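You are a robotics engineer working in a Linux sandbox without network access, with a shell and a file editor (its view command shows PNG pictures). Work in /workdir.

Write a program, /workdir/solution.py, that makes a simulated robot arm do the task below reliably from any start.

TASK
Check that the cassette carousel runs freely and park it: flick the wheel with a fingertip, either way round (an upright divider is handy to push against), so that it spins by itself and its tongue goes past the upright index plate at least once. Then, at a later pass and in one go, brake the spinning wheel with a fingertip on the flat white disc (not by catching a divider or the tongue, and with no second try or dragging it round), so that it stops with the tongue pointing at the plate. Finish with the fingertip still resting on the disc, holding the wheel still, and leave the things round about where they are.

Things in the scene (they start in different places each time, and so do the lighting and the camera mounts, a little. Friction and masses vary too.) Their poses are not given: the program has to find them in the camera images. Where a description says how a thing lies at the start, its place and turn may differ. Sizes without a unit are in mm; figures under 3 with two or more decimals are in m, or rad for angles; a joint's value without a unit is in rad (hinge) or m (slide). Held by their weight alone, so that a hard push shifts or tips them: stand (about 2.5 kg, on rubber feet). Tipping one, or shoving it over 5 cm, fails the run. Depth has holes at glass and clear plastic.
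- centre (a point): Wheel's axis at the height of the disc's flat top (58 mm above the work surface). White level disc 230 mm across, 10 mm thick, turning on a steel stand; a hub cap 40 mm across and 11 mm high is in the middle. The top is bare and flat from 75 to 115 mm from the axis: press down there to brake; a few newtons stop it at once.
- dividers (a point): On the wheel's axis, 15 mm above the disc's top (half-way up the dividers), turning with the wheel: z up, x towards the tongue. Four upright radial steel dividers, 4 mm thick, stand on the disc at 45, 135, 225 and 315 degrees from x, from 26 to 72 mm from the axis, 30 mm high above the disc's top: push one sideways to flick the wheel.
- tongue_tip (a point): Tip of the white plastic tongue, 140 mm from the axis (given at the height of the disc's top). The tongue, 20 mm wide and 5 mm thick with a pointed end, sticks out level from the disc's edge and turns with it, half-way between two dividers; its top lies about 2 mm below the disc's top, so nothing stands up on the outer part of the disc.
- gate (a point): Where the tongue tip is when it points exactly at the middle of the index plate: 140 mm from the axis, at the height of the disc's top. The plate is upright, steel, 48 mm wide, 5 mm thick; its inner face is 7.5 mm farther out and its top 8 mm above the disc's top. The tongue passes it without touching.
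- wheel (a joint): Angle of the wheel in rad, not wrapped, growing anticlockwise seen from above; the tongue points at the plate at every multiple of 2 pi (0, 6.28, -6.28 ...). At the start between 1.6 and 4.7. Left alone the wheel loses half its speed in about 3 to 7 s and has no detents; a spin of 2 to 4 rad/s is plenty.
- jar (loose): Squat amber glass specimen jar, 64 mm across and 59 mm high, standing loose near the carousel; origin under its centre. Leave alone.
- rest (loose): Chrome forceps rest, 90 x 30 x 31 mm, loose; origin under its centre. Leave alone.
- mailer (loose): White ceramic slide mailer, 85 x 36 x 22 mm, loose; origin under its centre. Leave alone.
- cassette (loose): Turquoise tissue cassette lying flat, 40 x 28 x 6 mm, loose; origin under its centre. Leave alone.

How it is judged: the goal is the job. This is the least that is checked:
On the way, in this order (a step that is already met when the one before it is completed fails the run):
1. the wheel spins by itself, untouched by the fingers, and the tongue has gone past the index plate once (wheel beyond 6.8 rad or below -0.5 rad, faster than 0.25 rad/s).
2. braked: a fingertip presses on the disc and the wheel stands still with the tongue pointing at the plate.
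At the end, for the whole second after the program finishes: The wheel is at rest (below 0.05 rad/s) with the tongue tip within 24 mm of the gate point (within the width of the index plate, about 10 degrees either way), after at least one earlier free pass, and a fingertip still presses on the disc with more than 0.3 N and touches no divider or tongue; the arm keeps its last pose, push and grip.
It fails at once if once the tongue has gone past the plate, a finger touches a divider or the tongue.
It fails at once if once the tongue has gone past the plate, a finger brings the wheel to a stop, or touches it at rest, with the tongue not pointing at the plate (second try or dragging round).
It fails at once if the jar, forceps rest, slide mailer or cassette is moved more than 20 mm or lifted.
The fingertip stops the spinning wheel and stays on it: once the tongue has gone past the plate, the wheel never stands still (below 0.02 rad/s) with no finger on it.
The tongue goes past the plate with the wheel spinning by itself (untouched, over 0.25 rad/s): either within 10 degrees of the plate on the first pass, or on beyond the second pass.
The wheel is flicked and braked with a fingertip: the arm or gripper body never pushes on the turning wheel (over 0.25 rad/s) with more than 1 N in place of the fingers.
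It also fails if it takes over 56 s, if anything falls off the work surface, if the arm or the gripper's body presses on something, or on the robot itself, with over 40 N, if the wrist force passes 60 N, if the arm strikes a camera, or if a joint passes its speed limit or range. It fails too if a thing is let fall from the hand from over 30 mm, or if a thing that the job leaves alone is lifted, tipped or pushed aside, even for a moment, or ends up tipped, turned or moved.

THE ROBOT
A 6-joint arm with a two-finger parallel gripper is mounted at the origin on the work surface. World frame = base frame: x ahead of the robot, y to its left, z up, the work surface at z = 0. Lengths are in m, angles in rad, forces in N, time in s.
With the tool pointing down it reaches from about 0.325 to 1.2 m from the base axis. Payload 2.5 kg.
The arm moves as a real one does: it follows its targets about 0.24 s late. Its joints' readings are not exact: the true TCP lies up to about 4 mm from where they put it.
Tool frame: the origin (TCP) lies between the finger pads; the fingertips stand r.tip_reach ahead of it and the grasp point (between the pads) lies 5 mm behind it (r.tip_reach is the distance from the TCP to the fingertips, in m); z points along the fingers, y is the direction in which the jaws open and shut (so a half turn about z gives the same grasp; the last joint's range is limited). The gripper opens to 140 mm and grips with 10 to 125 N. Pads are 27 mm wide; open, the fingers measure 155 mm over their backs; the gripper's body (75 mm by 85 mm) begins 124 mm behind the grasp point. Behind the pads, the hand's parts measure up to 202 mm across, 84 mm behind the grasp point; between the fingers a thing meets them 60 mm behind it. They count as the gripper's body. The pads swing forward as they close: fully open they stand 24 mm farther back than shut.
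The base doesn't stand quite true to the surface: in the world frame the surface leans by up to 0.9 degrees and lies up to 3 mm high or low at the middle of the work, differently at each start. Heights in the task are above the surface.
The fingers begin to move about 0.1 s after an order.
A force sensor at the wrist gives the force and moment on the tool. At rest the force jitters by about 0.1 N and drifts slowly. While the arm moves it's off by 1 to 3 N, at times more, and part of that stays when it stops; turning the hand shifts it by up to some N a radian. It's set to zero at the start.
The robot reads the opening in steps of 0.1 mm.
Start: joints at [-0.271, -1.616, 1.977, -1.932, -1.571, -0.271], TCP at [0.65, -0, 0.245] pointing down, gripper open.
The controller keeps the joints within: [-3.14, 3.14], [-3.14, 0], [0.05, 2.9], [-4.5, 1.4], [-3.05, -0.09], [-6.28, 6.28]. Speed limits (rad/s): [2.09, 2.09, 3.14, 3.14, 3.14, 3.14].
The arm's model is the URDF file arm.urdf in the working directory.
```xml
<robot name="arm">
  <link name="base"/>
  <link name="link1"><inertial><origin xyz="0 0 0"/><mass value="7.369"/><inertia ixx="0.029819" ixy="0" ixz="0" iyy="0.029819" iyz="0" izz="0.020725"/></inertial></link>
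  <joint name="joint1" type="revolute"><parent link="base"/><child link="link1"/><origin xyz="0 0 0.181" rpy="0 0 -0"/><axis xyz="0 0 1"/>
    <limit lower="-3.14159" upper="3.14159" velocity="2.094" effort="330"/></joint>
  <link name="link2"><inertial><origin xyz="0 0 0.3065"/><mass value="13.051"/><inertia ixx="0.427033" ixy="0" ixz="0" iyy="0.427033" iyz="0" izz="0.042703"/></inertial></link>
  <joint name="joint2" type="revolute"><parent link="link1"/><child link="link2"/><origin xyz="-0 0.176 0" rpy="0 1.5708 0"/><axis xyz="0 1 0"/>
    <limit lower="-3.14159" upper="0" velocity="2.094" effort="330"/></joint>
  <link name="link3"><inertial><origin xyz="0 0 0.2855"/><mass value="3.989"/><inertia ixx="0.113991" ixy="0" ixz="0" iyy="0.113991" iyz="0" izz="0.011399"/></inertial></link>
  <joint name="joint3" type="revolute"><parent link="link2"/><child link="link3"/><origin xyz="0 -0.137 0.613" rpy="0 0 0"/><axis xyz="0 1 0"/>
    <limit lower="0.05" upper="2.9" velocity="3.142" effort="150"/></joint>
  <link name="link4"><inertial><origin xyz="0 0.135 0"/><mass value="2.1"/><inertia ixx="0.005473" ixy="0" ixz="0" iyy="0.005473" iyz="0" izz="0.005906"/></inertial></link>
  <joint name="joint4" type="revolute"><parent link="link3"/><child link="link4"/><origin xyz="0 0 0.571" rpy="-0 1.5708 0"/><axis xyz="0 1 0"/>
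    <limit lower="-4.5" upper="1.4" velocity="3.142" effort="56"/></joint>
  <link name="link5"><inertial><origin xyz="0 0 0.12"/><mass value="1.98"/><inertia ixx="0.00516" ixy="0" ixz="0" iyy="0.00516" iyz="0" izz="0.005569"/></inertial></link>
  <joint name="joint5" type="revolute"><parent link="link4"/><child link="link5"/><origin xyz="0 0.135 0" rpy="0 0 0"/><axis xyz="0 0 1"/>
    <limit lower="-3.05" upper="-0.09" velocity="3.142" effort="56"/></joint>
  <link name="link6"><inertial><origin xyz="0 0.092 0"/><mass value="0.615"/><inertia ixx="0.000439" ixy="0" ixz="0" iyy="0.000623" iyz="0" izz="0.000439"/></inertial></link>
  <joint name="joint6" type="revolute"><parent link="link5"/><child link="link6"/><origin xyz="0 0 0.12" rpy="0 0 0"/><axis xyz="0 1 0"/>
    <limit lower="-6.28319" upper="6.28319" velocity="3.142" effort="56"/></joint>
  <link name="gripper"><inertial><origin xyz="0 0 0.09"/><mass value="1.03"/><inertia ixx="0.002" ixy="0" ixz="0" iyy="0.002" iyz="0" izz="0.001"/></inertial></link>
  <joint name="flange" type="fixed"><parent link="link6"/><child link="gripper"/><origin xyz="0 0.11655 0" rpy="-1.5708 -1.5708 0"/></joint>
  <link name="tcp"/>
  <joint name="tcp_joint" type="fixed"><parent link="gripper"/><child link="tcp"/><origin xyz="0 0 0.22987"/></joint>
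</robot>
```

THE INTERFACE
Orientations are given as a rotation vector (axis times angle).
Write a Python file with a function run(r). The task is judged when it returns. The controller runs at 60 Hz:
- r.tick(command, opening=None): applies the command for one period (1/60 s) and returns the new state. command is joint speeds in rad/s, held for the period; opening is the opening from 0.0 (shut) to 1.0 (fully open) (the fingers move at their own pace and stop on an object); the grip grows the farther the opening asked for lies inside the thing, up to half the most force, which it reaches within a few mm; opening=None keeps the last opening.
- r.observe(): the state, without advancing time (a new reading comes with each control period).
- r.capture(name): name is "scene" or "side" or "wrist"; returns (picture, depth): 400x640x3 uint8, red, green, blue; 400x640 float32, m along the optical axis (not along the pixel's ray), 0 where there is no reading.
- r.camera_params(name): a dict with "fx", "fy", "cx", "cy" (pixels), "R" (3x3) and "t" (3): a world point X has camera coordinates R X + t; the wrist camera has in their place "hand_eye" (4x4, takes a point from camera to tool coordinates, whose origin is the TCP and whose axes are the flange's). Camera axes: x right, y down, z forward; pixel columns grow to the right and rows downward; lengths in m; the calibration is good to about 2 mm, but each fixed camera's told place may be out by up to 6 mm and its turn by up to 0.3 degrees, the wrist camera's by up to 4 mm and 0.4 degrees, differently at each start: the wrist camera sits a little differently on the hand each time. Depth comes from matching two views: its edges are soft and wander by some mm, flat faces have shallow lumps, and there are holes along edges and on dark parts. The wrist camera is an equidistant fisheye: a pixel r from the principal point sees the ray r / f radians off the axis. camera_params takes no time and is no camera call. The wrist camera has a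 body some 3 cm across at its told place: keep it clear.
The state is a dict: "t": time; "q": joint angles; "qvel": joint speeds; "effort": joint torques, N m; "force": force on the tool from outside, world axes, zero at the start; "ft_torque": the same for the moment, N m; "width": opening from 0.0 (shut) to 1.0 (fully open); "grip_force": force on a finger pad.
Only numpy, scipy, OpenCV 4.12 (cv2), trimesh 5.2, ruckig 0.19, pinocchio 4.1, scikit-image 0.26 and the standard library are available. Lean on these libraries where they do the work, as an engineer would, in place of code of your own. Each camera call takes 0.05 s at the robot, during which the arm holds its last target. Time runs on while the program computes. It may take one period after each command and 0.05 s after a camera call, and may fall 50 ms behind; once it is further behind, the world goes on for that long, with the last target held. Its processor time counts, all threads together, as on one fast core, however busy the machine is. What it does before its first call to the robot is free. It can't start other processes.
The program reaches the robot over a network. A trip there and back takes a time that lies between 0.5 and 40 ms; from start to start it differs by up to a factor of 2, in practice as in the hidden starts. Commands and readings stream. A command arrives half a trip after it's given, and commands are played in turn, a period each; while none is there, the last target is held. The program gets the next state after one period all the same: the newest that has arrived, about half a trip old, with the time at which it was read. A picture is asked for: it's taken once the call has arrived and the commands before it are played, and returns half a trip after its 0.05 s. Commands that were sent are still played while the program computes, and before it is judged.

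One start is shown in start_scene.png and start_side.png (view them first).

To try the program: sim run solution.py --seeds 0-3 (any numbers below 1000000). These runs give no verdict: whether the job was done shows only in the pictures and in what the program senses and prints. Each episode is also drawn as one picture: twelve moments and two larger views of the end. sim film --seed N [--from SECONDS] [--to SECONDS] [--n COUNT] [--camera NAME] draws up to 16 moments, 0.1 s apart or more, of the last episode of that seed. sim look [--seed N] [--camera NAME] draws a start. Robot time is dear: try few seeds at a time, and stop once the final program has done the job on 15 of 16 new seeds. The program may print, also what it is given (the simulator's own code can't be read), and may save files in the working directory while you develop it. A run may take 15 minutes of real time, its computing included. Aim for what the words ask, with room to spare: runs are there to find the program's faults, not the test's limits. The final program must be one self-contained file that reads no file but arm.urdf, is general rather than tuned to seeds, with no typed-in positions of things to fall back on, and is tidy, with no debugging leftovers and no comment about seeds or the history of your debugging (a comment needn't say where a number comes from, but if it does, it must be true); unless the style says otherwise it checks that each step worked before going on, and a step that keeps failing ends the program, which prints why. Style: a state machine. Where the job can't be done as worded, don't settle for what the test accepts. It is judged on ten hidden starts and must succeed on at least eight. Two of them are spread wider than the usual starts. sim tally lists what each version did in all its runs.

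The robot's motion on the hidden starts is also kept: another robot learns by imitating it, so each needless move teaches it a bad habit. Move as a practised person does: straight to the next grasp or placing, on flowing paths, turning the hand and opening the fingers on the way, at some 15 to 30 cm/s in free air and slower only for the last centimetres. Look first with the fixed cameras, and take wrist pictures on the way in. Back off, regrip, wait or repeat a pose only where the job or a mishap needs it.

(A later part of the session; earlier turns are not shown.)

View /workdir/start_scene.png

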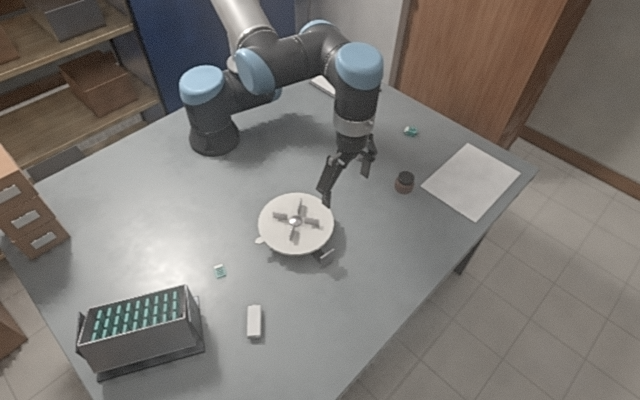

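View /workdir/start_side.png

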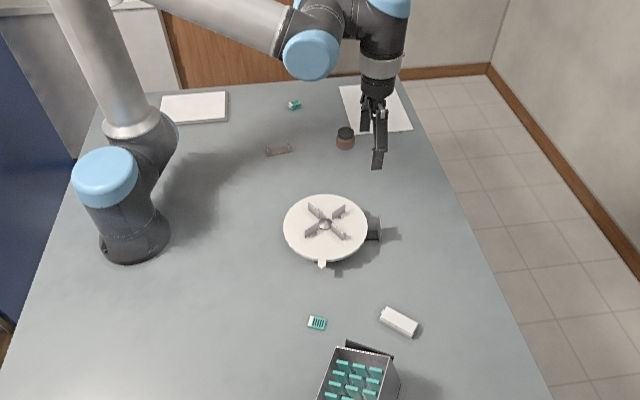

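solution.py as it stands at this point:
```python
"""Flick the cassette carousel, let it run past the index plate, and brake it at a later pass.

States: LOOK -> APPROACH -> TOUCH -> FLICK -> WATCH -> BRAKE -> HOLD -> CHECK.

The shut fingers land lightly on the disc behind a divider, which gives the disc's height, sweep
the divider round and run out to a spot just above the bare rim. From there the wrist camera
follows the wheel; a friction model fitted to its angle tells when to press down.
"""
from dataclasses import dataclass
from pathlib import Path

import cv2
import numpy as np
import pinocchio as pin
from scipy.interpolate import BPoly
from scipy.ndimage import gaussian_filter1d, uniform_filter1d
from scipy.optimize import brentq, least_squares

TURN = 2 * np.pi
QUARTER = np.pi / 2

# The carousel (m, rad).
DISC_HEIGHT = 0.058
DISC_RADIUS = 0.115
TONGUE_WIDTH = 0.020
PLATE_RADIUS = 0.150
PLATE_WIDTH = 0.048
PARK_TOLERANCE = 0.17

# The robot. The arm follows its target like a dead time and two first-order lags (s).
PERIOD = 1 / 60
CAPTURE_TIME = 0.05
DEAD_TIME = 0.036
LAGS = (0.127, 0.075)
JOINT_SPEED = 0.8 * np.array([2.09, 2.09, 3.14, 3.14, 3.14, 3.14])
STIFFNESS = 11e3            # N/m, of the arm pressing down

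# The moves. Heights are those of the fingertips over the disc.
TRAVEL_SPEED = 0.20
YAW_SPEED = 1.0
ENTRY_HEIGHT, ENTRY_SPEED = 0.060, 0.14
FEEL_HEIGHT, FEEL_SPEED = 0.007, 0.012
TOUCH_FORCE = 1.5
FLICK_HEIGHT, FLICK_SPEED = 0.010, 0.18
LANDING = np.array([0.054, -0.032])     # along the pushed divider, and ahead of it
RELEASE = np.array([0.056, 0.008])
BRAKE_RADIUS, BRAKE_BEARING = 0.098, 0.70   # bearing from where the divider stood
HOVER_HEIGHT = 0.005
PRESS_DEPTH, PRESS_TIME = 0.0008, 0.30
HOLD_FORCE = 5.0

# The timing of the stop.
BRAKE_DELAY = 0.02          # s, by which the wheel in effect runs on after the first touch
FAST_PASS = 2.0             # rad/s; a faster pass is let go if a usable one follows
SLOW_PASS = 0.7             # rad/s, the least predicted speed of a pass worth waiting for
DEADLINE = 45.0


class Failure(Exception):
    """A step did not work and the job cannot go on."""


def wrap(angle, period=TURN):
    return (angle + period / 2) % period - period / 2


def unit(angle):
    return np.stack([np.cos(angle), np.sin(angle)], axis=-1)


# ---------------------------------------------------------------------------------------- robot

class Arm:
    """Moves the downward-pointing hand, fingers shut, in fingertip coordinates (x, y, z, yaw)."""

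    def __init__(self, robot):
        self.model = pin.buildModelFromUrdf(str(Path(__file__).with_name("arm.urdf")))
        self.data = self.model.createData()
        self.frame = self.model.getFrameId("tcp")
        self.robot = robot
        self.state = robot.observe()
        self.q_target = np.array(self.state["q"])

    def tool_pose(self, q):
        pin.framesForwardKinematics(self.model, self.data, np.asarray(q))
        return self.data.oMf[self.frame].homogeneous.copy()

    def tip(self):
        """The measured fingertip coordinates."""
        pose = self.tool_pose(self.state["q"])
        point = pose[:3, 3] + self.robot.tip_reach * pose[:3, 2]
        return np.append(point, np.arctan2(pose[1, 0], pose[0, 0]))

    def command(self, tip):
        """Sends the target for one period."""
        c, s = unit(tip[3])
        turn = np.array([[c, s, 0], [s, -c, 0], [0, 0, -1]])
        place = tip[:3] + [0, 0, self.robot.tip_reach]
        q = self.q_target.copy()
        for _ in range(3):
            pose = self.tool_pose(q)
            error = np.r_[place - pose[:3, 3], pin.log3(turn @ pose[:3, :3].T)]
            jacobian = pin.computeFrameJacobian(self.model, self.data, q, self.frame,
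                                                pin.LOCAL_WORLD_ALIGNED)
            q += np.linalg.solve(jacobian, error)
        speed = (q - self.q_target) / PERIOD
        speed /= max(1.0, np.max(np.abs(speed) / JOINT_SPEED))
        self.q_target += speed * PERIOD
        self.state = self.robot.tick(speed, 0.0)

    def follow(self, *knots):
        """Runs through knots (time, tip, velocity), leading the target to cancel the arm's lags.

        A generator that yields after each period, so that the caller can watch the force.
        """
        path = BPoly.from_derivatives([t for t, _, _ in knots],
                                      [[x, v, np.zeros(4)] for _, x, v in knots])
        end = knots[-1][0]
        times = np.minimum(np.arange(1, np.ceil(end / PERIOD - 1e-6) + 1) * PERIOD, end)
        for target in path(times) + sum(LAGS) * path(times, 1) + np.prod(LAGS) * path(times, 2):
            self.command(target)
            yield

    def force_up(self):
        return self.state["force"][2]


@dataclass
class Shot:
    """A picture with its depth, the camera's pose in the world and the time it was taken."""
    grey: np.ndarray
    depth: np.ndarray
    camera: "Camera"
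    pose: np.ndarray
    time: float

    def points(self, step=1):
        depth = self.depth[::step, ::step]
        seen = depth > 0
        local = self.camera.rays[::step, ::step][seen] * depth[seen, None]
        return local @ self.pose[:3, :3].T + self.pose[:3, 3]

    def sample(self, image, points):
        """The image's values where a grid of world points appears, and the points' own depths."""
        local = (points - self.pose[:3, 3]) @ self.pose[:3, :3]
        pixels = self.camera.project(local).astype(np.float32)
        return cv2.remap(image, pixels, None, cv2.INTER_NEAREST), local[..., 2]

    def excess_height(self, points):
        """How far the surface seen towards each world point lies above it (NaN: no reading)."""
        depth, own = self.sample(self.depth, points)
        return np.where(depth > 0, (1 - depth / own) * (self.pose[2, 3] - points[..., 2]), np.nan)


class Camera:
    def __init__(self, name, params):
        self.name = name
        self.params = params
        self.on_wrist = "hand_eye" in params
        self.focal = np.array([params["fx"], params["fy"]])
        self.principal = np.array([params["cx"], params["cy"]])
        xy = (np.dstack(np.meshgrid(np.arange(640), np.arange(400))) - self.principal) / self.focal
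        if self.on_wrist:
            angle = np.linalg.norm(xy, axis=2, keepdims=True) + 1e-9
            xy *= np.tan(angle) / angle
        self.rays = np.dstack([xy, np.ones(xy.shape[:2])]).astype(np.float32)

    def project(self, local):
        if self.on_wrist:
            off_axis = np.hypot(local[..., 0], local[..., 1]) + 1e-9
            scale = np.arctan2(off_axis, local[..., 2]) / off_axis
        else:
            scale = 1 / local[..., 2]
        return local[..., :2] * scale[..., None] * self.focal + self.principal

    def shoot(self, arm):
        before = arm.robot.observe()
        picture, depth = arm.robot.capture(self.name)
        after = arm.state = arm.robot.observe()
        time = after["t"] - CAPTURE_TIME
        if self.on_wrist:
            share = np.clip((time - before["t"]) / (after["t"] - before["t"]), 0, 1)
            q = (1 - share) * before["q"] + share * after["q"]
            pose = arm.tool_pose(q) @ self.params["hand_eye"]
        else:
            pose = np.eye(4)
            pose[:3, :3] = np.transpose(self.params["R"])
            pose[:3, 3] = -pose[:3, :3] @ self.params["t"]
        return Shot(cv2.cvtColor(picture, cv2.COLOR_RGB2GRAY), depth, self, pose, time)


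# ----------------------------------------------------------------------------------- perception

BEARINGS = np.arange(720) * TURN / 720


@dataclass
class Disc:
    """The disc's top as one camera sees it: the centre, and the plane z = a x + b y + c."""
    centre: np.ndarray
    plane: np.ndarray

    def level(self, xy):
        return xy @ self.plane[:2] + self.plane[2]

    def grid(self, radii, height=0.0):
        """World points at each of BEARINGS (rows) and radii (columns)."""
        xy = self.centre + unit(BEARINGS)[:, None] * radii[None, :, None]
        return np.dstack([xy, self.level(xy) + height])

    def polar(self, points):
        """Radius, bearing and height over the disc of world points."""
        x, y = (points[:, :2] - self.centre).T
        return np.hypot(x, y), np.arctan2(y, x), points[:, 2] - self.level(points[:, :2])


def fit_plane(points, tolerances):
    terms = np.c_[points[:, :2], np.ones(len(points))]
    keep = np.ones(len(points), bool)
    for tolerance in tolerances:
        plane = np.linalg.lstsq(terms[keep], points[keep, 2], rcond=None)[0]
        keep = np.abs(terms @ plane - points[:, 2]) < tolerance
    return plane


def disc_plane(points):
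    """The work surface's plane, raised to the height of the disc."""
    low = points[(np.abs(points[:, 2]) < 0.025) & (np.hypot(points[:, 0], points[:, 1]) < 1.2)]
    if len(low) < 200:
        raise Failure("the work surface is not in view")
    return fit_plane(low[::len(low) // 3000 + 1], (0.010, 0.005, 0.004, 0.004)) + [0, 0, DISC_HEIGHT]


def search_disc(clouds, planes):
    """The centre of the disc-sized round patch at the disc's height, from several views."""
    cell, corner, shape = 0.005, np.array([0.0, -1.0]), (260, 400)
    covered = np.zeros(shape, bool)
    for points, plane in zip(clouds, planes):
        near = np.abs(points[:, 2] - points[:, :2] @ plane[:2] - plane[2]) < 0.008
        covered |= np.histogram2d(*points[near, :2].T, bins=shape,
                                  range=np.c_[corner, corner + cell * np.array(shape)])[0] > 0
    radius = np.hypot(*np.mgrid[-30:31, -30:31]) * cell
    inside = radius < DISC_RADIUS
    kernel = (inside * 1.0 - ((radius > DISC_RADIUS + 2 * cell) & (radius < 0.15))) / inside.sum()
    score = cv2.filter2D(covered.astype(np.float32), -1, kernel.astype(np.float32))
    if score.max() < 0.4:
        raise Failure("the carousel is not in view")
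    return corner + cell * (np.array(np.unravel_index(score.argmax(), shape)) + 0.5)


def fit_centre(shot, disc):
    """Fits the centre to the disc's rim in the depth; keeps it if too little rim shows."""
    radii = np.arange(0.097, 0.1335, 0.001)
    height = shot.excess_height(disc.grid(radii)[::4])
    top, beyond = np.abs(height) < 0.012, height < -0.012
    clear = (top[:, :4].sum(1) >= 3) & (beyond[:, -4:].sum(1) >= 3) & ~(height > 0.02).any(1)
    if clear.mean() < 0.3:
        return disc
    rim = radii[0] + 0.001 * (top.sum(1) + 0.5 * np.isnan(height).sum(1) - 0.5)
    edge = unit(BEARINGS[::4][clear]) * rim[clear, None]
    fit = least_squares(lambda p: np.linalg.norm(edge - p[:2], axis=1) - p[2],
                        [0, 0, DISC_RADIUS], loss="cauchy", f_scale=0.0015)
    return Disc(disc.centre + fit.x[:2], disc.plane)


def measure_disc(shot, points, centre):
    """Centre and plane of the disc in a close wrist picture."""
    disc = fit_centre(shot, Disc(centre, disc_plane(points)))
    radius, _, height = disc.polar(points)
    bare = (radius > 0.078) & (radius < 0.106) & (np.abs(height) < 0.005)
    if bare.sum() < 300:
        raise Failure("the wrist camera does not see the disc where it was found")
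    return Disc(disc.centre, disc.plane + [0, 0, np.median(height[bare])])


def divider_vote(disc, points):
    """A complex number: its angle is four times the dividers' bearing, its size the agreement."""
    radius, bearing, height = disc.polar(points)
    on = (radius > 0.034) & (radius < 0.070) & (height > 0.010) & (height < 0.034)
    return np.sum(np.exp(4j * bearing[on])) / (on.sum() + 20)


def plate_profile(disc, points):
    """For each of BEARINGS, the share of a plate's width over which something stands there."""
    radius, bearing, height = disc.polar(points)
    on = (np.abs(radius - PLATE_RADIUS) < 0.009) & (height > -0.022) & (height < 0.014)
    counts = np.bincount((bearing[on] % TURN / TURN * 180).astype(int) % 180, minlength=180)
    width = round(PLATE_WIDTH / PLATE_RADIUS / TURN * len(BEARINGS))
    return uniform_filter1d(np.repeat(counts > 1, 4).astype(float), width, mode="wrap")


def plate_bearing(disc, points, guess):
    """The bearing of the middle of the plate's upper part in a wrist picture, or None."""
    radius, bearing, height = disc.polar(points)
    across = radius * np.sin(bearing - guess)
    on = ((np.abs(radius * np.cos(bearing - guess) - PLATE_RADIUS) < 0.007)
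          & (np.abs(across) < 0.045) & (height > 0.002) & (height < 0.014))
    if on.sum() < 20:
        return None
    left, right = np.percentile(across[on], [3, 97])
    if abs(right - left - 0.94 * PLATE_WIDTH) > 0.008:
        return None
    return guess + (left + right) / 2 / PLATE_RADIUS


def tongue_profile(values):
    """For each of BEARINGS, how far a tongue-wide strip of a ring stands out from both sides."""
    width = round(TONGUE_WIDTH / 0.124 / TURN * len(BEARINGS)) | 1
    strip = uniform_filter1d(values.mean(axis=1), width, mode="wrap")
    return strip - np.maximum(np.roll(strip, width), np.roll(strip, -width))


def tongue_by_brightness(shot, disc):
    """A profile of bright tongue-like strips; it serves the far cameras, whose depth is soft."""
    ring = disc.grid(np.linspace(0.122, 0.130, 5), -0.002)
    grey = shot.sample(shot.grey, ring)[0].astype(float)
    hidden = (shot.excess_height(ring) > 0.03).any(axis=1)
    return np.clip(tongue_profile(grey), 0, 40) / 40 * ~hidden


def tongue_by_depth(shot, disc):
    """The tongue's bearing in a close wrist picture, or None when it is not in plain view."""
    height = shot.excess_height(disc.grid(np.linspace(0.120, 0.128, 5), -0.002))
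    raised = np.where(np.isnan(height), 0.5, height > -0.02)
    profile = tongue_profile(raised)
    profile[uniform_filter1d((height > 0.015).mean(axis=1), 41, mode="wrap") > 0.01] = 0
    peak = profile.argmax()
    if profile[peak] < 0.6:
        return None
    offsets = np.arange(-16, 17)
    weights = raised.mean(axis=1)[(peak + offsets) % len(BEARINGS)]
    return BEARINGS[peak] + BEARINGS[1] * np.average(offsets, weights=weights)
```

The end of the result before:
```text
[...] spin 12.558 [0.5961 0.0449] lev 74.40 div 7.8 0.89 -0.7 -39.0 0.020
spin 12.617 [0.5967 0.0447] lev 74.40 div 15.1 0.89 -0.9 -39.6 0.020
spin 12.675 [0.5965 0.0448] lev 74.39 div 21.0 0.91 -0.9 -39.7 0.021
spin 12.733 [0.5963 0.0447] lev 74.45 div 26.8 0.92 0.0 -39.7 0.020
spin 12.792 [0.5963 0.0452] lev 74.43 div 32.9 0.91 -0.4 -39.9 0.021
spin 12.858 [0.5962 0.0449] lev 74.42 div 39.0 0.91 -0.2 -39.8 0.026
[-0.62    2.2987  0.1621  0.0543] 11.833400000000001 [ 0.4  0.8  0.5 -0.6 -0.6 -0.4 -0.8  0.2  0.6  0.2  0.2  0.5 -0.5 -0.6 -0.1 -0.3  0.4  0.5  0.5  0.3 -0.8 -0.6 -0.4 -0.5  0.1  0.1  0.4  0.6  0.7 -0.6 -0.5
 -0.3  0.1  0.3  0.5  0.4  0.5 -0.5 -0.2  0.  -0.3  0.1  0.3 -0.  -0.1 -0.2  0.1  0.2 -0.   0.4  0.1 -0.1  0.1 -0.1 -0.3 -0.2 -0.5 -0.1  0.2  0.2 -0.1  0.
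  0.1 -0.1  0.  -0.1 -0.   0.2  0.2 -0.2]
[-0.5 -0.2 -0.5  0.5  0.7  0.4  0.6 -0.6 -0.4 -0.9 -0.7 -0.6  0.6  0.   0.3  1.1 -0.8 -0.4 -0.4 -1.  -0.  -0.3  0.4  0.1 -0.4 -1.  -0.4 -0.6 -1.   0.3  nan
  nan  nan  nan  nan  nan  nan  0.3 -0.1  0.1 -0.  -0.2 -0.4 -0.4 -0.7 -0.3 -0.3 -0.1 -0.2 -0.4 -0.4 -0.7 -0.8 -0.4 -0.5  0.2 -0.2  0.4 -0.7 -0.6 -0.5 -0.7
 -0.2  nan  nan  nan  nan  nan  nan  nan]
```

```bash
cd /workdir; python - <<'E'
s=open('solution.py').read()
a=s.index("# The moves.");b=s.index("class Failure")
s=s[:a]+'''# The moves. Heights are those of the fingertips over the disc; bearings are about the wheel's
# axis, from the pushed divider, in the sense of the spin.
TRAVEL_SPEED, YAW_SPEED = 0.17, 0.9     # mean values
ENTRY_HEIGHT, ENTRY_SPEED = 0.055, 0.14
FEEL_HEIGHT, FEEL_SPEED = 0.007, 0.011
FLICK_RADIUS, FLICK_HEIGHT, FLICK_SPEED = 0.056, 0.011, 0.18
LANDING_BEARING, RELEASE_BEARING = -0.55, 0.26
BRAKE_RADIUS, BRAKE_BEARING = 0.098, 0.96
HOVER_HEIGHT = 0.005
PRESS_DEPTH, PRESS_TIME = 0.0008, 0.30
TOUCH_FORCE, HOLD_FORCE = 2.0, 5.0
NEAREST_REACH = 0.36

# The timing of the stop.
BRAKE_DELAY = 0.02          # s, by which the wheel in effect runs on after the first touch
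FAST_PASS = 2.2             # rad/s; a faster pass is let go if a usable one follows
SLOW_PASS = 0.7             # rad/s, the least predicted speed of a pass worth waiting for
DEADLINE = 45.0

UP = np.array([0.0, 0.0, 1.0, 0.0])
STILL = np.zeros(4)


'''+s[b:]
s=s.replace("DEAD_TIME = 0.036","DEAD_TIME = 0.031")
s=s.replace("PARK_TOLERANCE = 0.17\n","PARK_TOLERANCE = 0.17\nLEAST_START_ANGLE = 1.6     # between the tongue and the plate\n")
s=s.replace('''        self.q_target = np.array(self.state["q"])
''','''        self.q_target = np.array(self.state["q"])
        self.trips = []             # network round trips, timed on the camera calls
''')
s=s.replace('''        time = after["t"] - CAPTURE_TIME
''','''        time = after["t"] - CAPTURE_TIME
        arm.trips.append(time - before["t"])
''')
s=s.replace('''    def follow(self, *knots):
        """Runs through knots (time, tip, velocity), leading the target to cancel the arm's lags.

        A generator that yields after each period, so that the caller can watch the force.
        """
''','''    def follow(self, *knots):
        """Runs through knots (time, tip, velocity), leading the target to cancel the arm's lags."""
''').replace('''            self.command(target)
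            yield

    def force_up(self):
        return self.state["force"][2]
''','''            self.command(target)

    def feel_down(self, start, distance, unloaded):
        """Creeps down from start until the fingertips touch; their coordinates then, or None."""
        for travel in np.arange(0, distance, FEEL_SPEED * PERIOD):
            if self.force_up() - unloaded > TOUCH_FORCE:
                return self.tip()
            self.command(start - UP * (travel + FEEL_SPEED * sum(LAGS)))
        return None

    def force_up(self):
        return self.state["force"][2]

    def delay(self):
        """The time from the newest reading until a path started now begins to move the arm."""
        trips = np.array(self.trips)
        return DEAD_TIME + trips[trips < np.median(trips) + PERIOD].mean()
''')
s+='''

def peak_bearing(profile):
    return BEARINGS[gaussian_filter1d(profile, 8, mode="wrap").argmax()]


# ------------------------------------------------------------------------------------ the wheel

class Coast:
    """A wheel slowed by viscous and dry friction, fitted to its angles (growing) over time."""

    def __init__(self, times, angles):
        self.start = times[-1]
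        speed = (angles[-1] - angles[0]) / (times[-1] - times[0])
        typical, spread = np.array([0.14, 0.05]), np.array([0.08, 0.04])

        def misfit(params):
            self.params = params
            return np.r_[(self.angle(times) - angles) / 0.008, (params[2:] - typical) / spread]

        self.params = least_squares(misfit, np.r_[angles[-1], speed, typical], loss="soft_l1",
                                    bounds=([-np.inf, -np.inf, 0.01, 0.001], np.inf)).x

    def angle(self, time):
        angle, speed, viscous, dry = self.params
        t, offset = time - self.start, dry / viscous
        return angle + (speed + offset) * (1 - np.exp(-viscous * t)) / viscous - offset * t

    def speed(self, time):
        _, speed, viscous, dry = self.params
        return (speed + dry / viscous) * np.exp(-viscous * (time - self.start)) - dry / viscous

    def arrival(self, angle):
        """When the wheel will get to an angle ahead of it; None if it stops short."""
        _, speed, viscous, dry = self.params
        stop = self.start + np.log1p(max(speed, 0) * viscous / dry) / viscous
        if not self.angle(self.start) < angle < self.angle(stop):
            return None
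        return brentq(lambda t: self.angle(t) - angle, self.start, stop)


# -------------------------------------------------------------------------------------- the job

class Job:
    """The state machine. Each state's method returns the next state, or None at the end."""

    def __init__(self, robot):
        self.arm = Arm(robot)
        self.cameras = [Camera(name, robot.camera_params(name))
                        for name in ("scene", "side", "wrist")]
        self.wrist = self.cameras[-1]
        self.disc = None            # the newest measurement
        self.divider = None         # starting bearing of the divider to push
        self.sense = None           # +1 anticlockwise, -1 clockwise
        self.yaw = None
        self.plate_votes = np.zeros(len(BEARINGS))
        self.plate_bearings = []
        self.height_error = 0.0     # the disc's height by touch, less that by the wrist camera
        self.tip = None             # where the last state left the fingertips
        self.unloaded = None        # upward force reading with the fingers free
        self.press_at = None
        self.looks = 0

    def run(self):
        state = self.look
        while state is not None:
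            try:
                state = state()
            except Failure as failure:
                print(f"Stopped in {state.__name__.upper()}: {failure}.")
                return

    # Helpers.

    def spot(self, radius, bearing, height):
        xy = self.disc.centre + radius * unit(self.divider + self.sense * bearing)
        return np.r_[xy, self.disc.level(xy) + self.height_error + height, self.yaw]

    def plate(self):
        if self.plate_bearings:
            first = self.plate_bearings[0]
            return first + np.median(wrap(np.array(self.plate_bearings) - first))
        return peak_bearing(self.plate_votes)

    def wrist_look(self):
        """Measures disc and plate anew; gives the shot and the dividers' bearing (or None)."""
        shot = self.wrist.shoot(self.arm)
        points = shot.points(2)
        self.disc = measure_disc(shot, points, self.disc.centre)
        points = points[np.abs(points[:, 2] - self.disc.level(points[:, :2])) < 0.04]
        self.plate_votes += plate_profile(self.disc, points)
        bearing = plate_bearing(self.disc, points, peak_bearing(self.plate_votes))
        if bearing is not None:
            self.plate_bearings.append(bearing)
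        vote = divider_vote(self.disc, points)
        return shot, np.angle(vote) / 4 if abs(vote) > 0.6 else None

    def update_divider(self):
        _, dividers = self.wrist_look()
        if dividers is None:
            raise Failure("the wrist camera does not see the dividers")
        self.divider += wrap(dividers - self.divider, QUARTER)

    def choose_flick(self, dividers, tongue):
        """Spins the short way to the plate, from a side where the wrist camera will see it."""
        plate = self.plate()
        self.sense = 1 if wrap(plate - tongue) > 0 else -1
        options = []
        for divider in dividers + QUARTER * np.arange(4):
            brake = divider + self.sense * BRAKE_BEARING
            reach = np.linalg.norm(self.disc.centre + BRAKE_RADIUS * unit(brake))
            for side in (1, -1):
                # The shut fingers' thin way lies along the radius, the camera to one side.
                yaw = brake + side * QUARTER
                plate_off_view = abs(wrap(plate - yaw + side * 0.15))
                cost = (abs(wrap(yaw - self.arm.tip()[3])) + 10 * max(0, plate_off_view - 0.9)
                        + 100 * max(0, NEAREST_REACH - reach))
                options.append((cost, divider, wrap(yaw)))
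        _, self.divider, self.yaw = min(options)

    def choose_pass(self, coast, lead_time):
        """The time of the pass to brake at: not the first, and not too fast or too soon."""
        count = max(2, np.ceil(coast.angle(self.arm.state["t"] + lead_time) / TURN))
        time = coast.arrival(count * TURN)
        while time is not None and coast.speed(time) > FAST_PASS:
            count += 1
            later = coast.arrival(count * TURN)
            if later is None or coast.speed(later) < SLOW_PASS:
                break
            time = later
        return time

    # States.

    def look(self):
        """Finds the disc, the dividers, the tongue and the plate before moving."""
        self.looks += 1
        shots = [camera.shoot(self.arm) for camera in self.cameras]
        clouds = [shot.points(2 if shot.camera.on_wrist else 1) for shot in shots]
        planes = [disc_plane(points) for points in clouds]
        centre = search_disc(clouds, planes)
        vote, tongue_votes, centres = 0, 0, []
        for shot, points, plane in zip(shots, clouds, planes):
            disc = fit_centre(shot, Disc(centre, plane))
            points = points[np.abs(points[:, :2] - centre).max(axis=1) < 0.18]
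            weight = 2 if shot.camera.on_wrist else 1
            vote += weight * divider_vote(disc, points)
            self.plate_votes += weight * plate_profile(disc, points)
            tongue_votes += tongue_by_brightness(shot, disc)
            centres.append(disc.centre)
        if abs(vote) < 0.6 or self.plate_votes.max() < 0.6:
            if self.looks < 3:
                return self.look
            raise Failure("the dividers or the index plate cannot be made out")
        self.disc = Disc(np.mean(centres, axis=0), planes[-1])
        dividers = np.angle(vote) / 4
        between = np.abs(wrap(BEARINGS - dividers - QUARTER / 2, QUARTER)) < 0.2
        self.choose_flick(dividers, peak_bearing(tongue_votes * between))
        return self.approach

    def approach(self):
        """One sweep to just over the disc behind the divider, corrected by a picture on the way."""
        start, entry = self.arm.tip(), self.spot(FLICK_RADIUS, LANDING_BEARING, ENTRY_HEIGHT)
        duration = max(np.linalg.norm(entry[:3] - start[:3]) / TRAVEL_SPEED,
                       abs(entry[3] - start[3]) / YAW_SPEED, 1.0)
        self.arm.follow((0, start, STILL), (duration, entry, -ENTRY_SPEED * UP))
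        self.update_divider()
        self.tip = self.spot(FLICK_RADIUS, LANDING_BEARING, FEEL_HEIGHT)
        duration = 2 * (entry[2] - self.tip[2]) / (ENTRY_SPEED + FEEL_SPEED)
        self.arm.follow((0, entry, -ENTRY_SPEED * UP), (duration, self.tip, -FEEL_SPEED * UP))
        return self.touch

    def touch(self):
        """Lands on the disc, which tells how far off the wrist camera's heights are."""
        self.update_divider()
        contact = self.arm.feel_down(self.tip, 2.5 * FEEL_HEIGHT, self.arm.force_up())
        if contact is None:
            raise Failure("the fingertips did not meet the disc")
        self.height_error = contact[2] - self.disc.level(contact[:2])
        self.tip = contact + 0.003 * UP
        if abs(self.height_error) > 0.009:
            self.arm.follow((0, self.tip, STILL), (0.6, self.tip + ENTRY_HEIGHT * UP, STILL))
            raise Failure("what the fingertips met is not at the height of the disc")
        return self.flick

    def flick(self):
        """Sweeps the divider round and runs out over the bare rim, clear of the next one."""
        release = self.spot(FLICK_RADIUS, RELEASE_BEARING, FLICK_HEIGHT)
        heading = self.divider + self.sense * (RELEASE_BEARING + QUARTER)
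        hover = self.spot(BRAKE_RADIUS, BRAKE_BEARING, HOVER_HEIGHT)
        push = 2 * np.linalg.norm(release - self.tip) / FLICK_SPEED
        run_out = 1.8 * np.linalg.norm(hover - release) / FLICK_SPEED
        self.arm.follow((0, self.tip, STILL),
                        (push, release, np.r_[FLICK_SPEED * unit(heading), 0, 0]),
                        (push + run_out, hover, STILL))
        self.tip = hover
        return self.watch

    def watch(self):
        """Follows the spinning wheel until it is time to press.

        The dividers give its angle but for quarter turns, which the tongue settles. Angles count
        in the sense of the spin, with the first pass at one turn and the second at two.
        """
        times, angles, tongue_offsets, levels, forces = [], [], [], [], []
        began = self.arm.state["t"]
        while self.arm.state["t"] < DEADLINE:
            shot, dividers = self.wrist_look()
            levels.append(self.disc.level(self.tip[:2]))
            forces.append(self.arm.force_up())
            if dividers is None:
                continue
            angle = self.sense * dividers + QUARTER / 2
            if angles:
                angle = angles[-1] + wrap(angle - angles[-1] - QUARTER / 4, QUARTER) + QUARTER / 4
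            times.append(shot.time)
            angles.append(angle)
            tongue = tongue_by_depth(shot, self.disc)
            if tongue is not None and abs(wrap(self.sense * tongue - angle, QUARTER)) < 0.1:
                tongue_offsets.append(round((self.sense * tongue - angle) / QUARTER) % 4)
            if shot.time - began < 1.0 or len(times) < 8:
                continue
            if angles[-1] - angles[-8] < 0.1 * (times[-1] - times[-8]):
                raise Failure("the wheel is not spinning")
            if len(tongue_offsets) < 3:
                continue
            offset = np.bincount(tongue_offsets).argmax() * QUARTER - self.sense * self.plate()
            offset -= TURN * np.floor((angles[0] + offset - LEAST_START_ANGLE) / TURN)
            coast = Coast(np.array(times), np.array(angles) + offset)
            lead_time = self.arm.delay() + PRESS_TIME * touch_share() + BRAKE_DELAY
            time = self.choose_pass(coast, 0.7 * lead_time)
            if time is not None and time - lead_time < self.arm.state["t"] + 2 * CAPTURE_TIME:
                self.press_at = time - BRAKE_DELAY
                self.surface = np.median(levels[-15:]) + self.height_error
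                self.unloaded = np.median(forces[-8:])
                print(f"Braking at pass {coast.angle(time) / TURN:.0f}, "
                      f"at {coast.speed(time):.2f} rad/s.")
                return self.brake
        raise Failure("no pass to brake at came in time")

    def brake(self):
        """Presses down so that the fingertips meet the disc at the planned moment."""
        def duration():
            return (self.press_at - self.arm.state["t"] - self.arm.delay()) / touch_share(gap)

        gap = self.tip[2] - self.surface
        while duration() > PRESS_TIME + PERIOD:
            self.arm.command(self.tip)
        pressed = self.tip - (gap + PRESS_DEPTH) * UP
        self.arm.follow((0, self.tip, STILL), (max(duration(), PRESS_TIME / 2), pressed, STILL))
        self.tip = pressed
        if self.arm.force_up() - self.unloaded < TOUCH_FORCE:
            contact = self.arm.feel_down(pressed, FEEL_HEIGHT, self.unloaded)
            if contact is None:
                raise Failure("the fingertips did not meet the disc")
            self.tip[2] = contact[2] - HOLD_FORCE / STIFFNESS
        return self.hold

    def hold(self):
        """Eases the press to a light, steady force."""
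        for _ in range(round(0.7 / PERIOD)):
            excess = self.arm.force_up() - self.unloaded - HOLD_FORCE
            self.tip[2] += excess / STIFFNESS * PERIOD / 0.6
            self.arm.command(self.tip)
        return self.check

    def check(self):
        """Reports how the wheel stands; it may not be corrected any more."""
        first, before = self.wrist_look()
        self.wrist_look()
        last, after = self.wrist_look()
        force = self.arm.force_up() - self.unloaded
        tongue = tongue_by_depth(last, self.disc)
        if before is None or after is None or tongue is None:
            raise Failure("the wheel's final angle cannot be seen")
        if abs(wrap(after - before, QUARTER)) > 0.03 or force < 1.0:
            raise Failure(f"the wheel is not held still (pressing with {force:.1f} N)")
        miss = self.sense * wrap(tongue - self.plate())
        if abs(miss) > PARK_TOLERANCE:
            raise Failure(f"the tongue stopped {np.degrees(miss):+.1f} degrees from the plate")
        print(f"Parked {np.degrees(miss):+.1f} degrees from the plate's middle, "
              f"pressing with {force:.1f} N.")
        return None


def touch_share(gap=HOVER_HEIGHT):
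    """The share of the press's duration that passes before the fingertips have crossed the gap."""
    return brentq(lambda u: u**3 * (10 - 15 * u + 6 * u**2) - gap / (gap + PRESS_DEPTH), 0, 1)


def run(r):
    cv2.setNumThreads(1)
    Job(r).run()
'''
s=s.replace("        self.press_at = None\n","        self.surface = None         # the disc's height under the braking spot\n        self.press_at = None        # when the fingertips are to meet it\n")
open('solution.py','w').write(s)
E
cat > dev/mk.sh <<'E'
# solution + logging wrapper
cd /workdir; (cat solution.py; cat dev/wrap.py; echo "$1") > dbg.py
E
cat > dev/wrap.py <<'E'

import pickle,os
class Spy:
    def __init__(s,r): s.r=r;s.L=[];s.tip_reach=r.tip_reach;s.tag='';s.I=[]
    def observe(s): return s.r.observe()
    def camera_params(s,n): return s.r.camera_params(n)
    def capture(s,n):
        o=s.r.capture(n);s.L.append((s.tag,None,s.r.observe()));s.last=o
        if s.tag=='look':s.I.append((n,o,s.r.camera_params(n)))
        return o
    def tick(s,c,o=None):
        st=s.r.tick(c,o);s.L.append((s.tag,np.array(c),st));return st
def run(r):
    cv2.setNumThreads(1)
    sp=Spy(r);j=Job(sp);lev=[];co=[]
    import functools
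    def deco(n):
        f=getattr(j,n)
        @functools.wraps(f)
        def g(): sp.tag=n;return f()
        setattr(j,n,g)
    for n in 'look approach touch flick watch brake hold check'.split(): deco(n)
    wl=j.wrist_look
    def wl2():
        o=wl();lev.append((sp.tag,j.disc.level(j.arm.tip()[:2]),j.disc.centre));return o
    j.wrist_look=wl2
    cp=j.choose_pass
    def cp2(c,l): co.append(c);return cp(c,l)
    j.choose_pass=cp2
    j.run()
    L=sp.L;T=lambda n:[x for x in L if x[0]==n]
    pk=lambda n:max([np.linalg.norm(x[2]['force']) for x in T(n)] or [0])
    print('centre',j.disc.centre.round(3),'plate %.0f n%d sd%.1f yaw %.0f sense %d herr %.1f lev %s delay %.3f'%(np.degrees(wrap(j.plate())),len(j.plate_bearings),np.degrees(np.std(wrap(np.array(j.plate_bearings)-j.plate()))),np.degrees(j.yaw),j.sense,j.height_error*1e3,np.round([l[1]*1e3 for l in lev[:2]],1),j.arm.delay()))
    print('peak F',{n:round(pk(n),1) for n in 'approach touch flick watch brake hold'.split()},'t',{n:round(T(n)[0][2]['t'],2) for n in 'approach touch flick watch brake'.split() if T(n)})
    if co and T('brake'):
        c=co[-1];t0=T('watch')[0][2]['t'];B=[x[2] for x in T('brake')+T('hold') if x[2]['force'][2]-j.unloaded>1.5]
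        print('w0 %.2f p0 %.2f k %.3f c %.3f'%(c.speed(t0),c.angle(t0),*c.params[2:]),'touch dt %.3f dz %.2f'%(B[0]['t']-j.press_at,(j.arm.tool_pose(B[0]['q'])[2,3]-.014-j.surface)*1e3))
    key='%d_%d'%(j.disc.centre[0]*1e3,j.disc.centre[1]*1e3)
    pickle.dump(dict(L=L,I=sp.I,last=sp.last,key=key),open('/workdir/data/r%s.pkl'%key,'wb'))
E
sh dev/mk.sh; sim run dbg.py --seeds 0-3
```

```text
seed 0: ran (8.54 s, 0.09 s of it while the program computed)
  peaks (forces smoothed over 0.04 s; joint_speed as a share of its limit): {'wrist_N': 23.37, 'joint_speed': 0.14}
  printed:
    Braking at pass 2, at 2.18 rad/s.
    Parked -1.3 degrees from the plate's middle, pressing with 5.7 N.
    centre [ 0.623 -0.062] plate -67 n35 sd0.3 yaw -3 sense 1 herr -1.6 lev [63.  63.3] delay 0.045
    peak F {'approach': np.float64(1.7), 'touch': np.float64(3.6), 'flick': np.float64(30.7), 'watch': np.float64(0.7), 'brake': np.float64(12.8), 'hold': np.float64(11.6)} t {'approach': 0.29, 'touch': 2.04, 'flick': 2.88, 'watch': 4.08, 'brake': 5.97}
    w0 3.01 p0 6.82 k 0.126 c 0.050 touch dt 0.015 dz -0.22
seed 1: ran (3.38 s, 0.12 s of it while the program computed)
  peaks (forces smoothed over 0.04 s; joint_speed as a share of its limit): {'wrist_N': 0.56, 'joint_speed': 0.19}
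  printed:
    Stopped in TOUCH: the wrist camera does not see the dividers.
    centre [0.581 0.058] plate 26 n2 sd0.4 yaw -16 sense -1 herr 0.0 lev [61.2 61. ] delay 0.043
    peak F {'approach': np.float64(1.3), 'touch': np.float64(0.1), 'flick': 0, 'watch': 0, 'brake': 0, 'hold': 0} t {'approach': 0.32, 'touch': 2.08}
seed 2: ran (3.51 s, 0.07 s of it while the program computed)
  peaks (forces smoothed over 0.04 s; joint_speed as a share of its limit): {'wrist_N': 1.13, 'joint_speed': 0.24}
  printed:
    Stopped in TOUCH: the wrist camera does not see the dividers.
    centre [ 0.603 -0.122] plate -68 n2 sd0.2 yaw -39 sense 1 herr 0.0 lev [58.5 58.5] delay 0.046
    peak F {'approach': np.float64(2.2), 'touch': np.float64(0.3), 'flick': 0, 'watch': 0, 'brake': 0, 'hold': 0} t {'approach': 0.28, 'touch': 2.2}
seed 3: ran (8.57 s, 0.07 s of it while the program computed)
  peaks (forces smoothed over 0.04 s; joint_speed as a share of its limit): {'wrist_N': 17.98, 'joint_speed': 0.17}
  printed:
    Braking at pass 2, at 1.97 rad/s.
    Parked -2.6 degrees from the plate's middle, pressing with 5.2 N.
    centre [ 0.476 -0.005] plate 2 n36 sd0.2 yaw 11 sense -1 herr -1.1 lev [58.1 58.5] delay 0.047
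    peak F {'approach': np.float64(2.0), 'touch': np.float64(3.8), 'flick': np.float64(23.1), 'watch': np.float64(0.6), 'brake': np.float64(16.2), 'hold': np.float64(15.7)} t {'approach': 0.28, 'touch': 2.03, 'flick': 2.82, 'watch': 4.03, 'brake': 6.03}
    w0 2.90 p0 7.01 k 0.147 c 0.052 touch dt -0.000 dz -0.00
seed 0 drawn, picture: /workdir/pics/film_16_0.png
seed 1 drawn, picture: /workdir/pics/film_16_1.png
seed 2 drawn, picture: /workdir/pics/film_16_2.png
seed 3 drawn, picture: /workdir/pics/film_16_3.png
4 run
```

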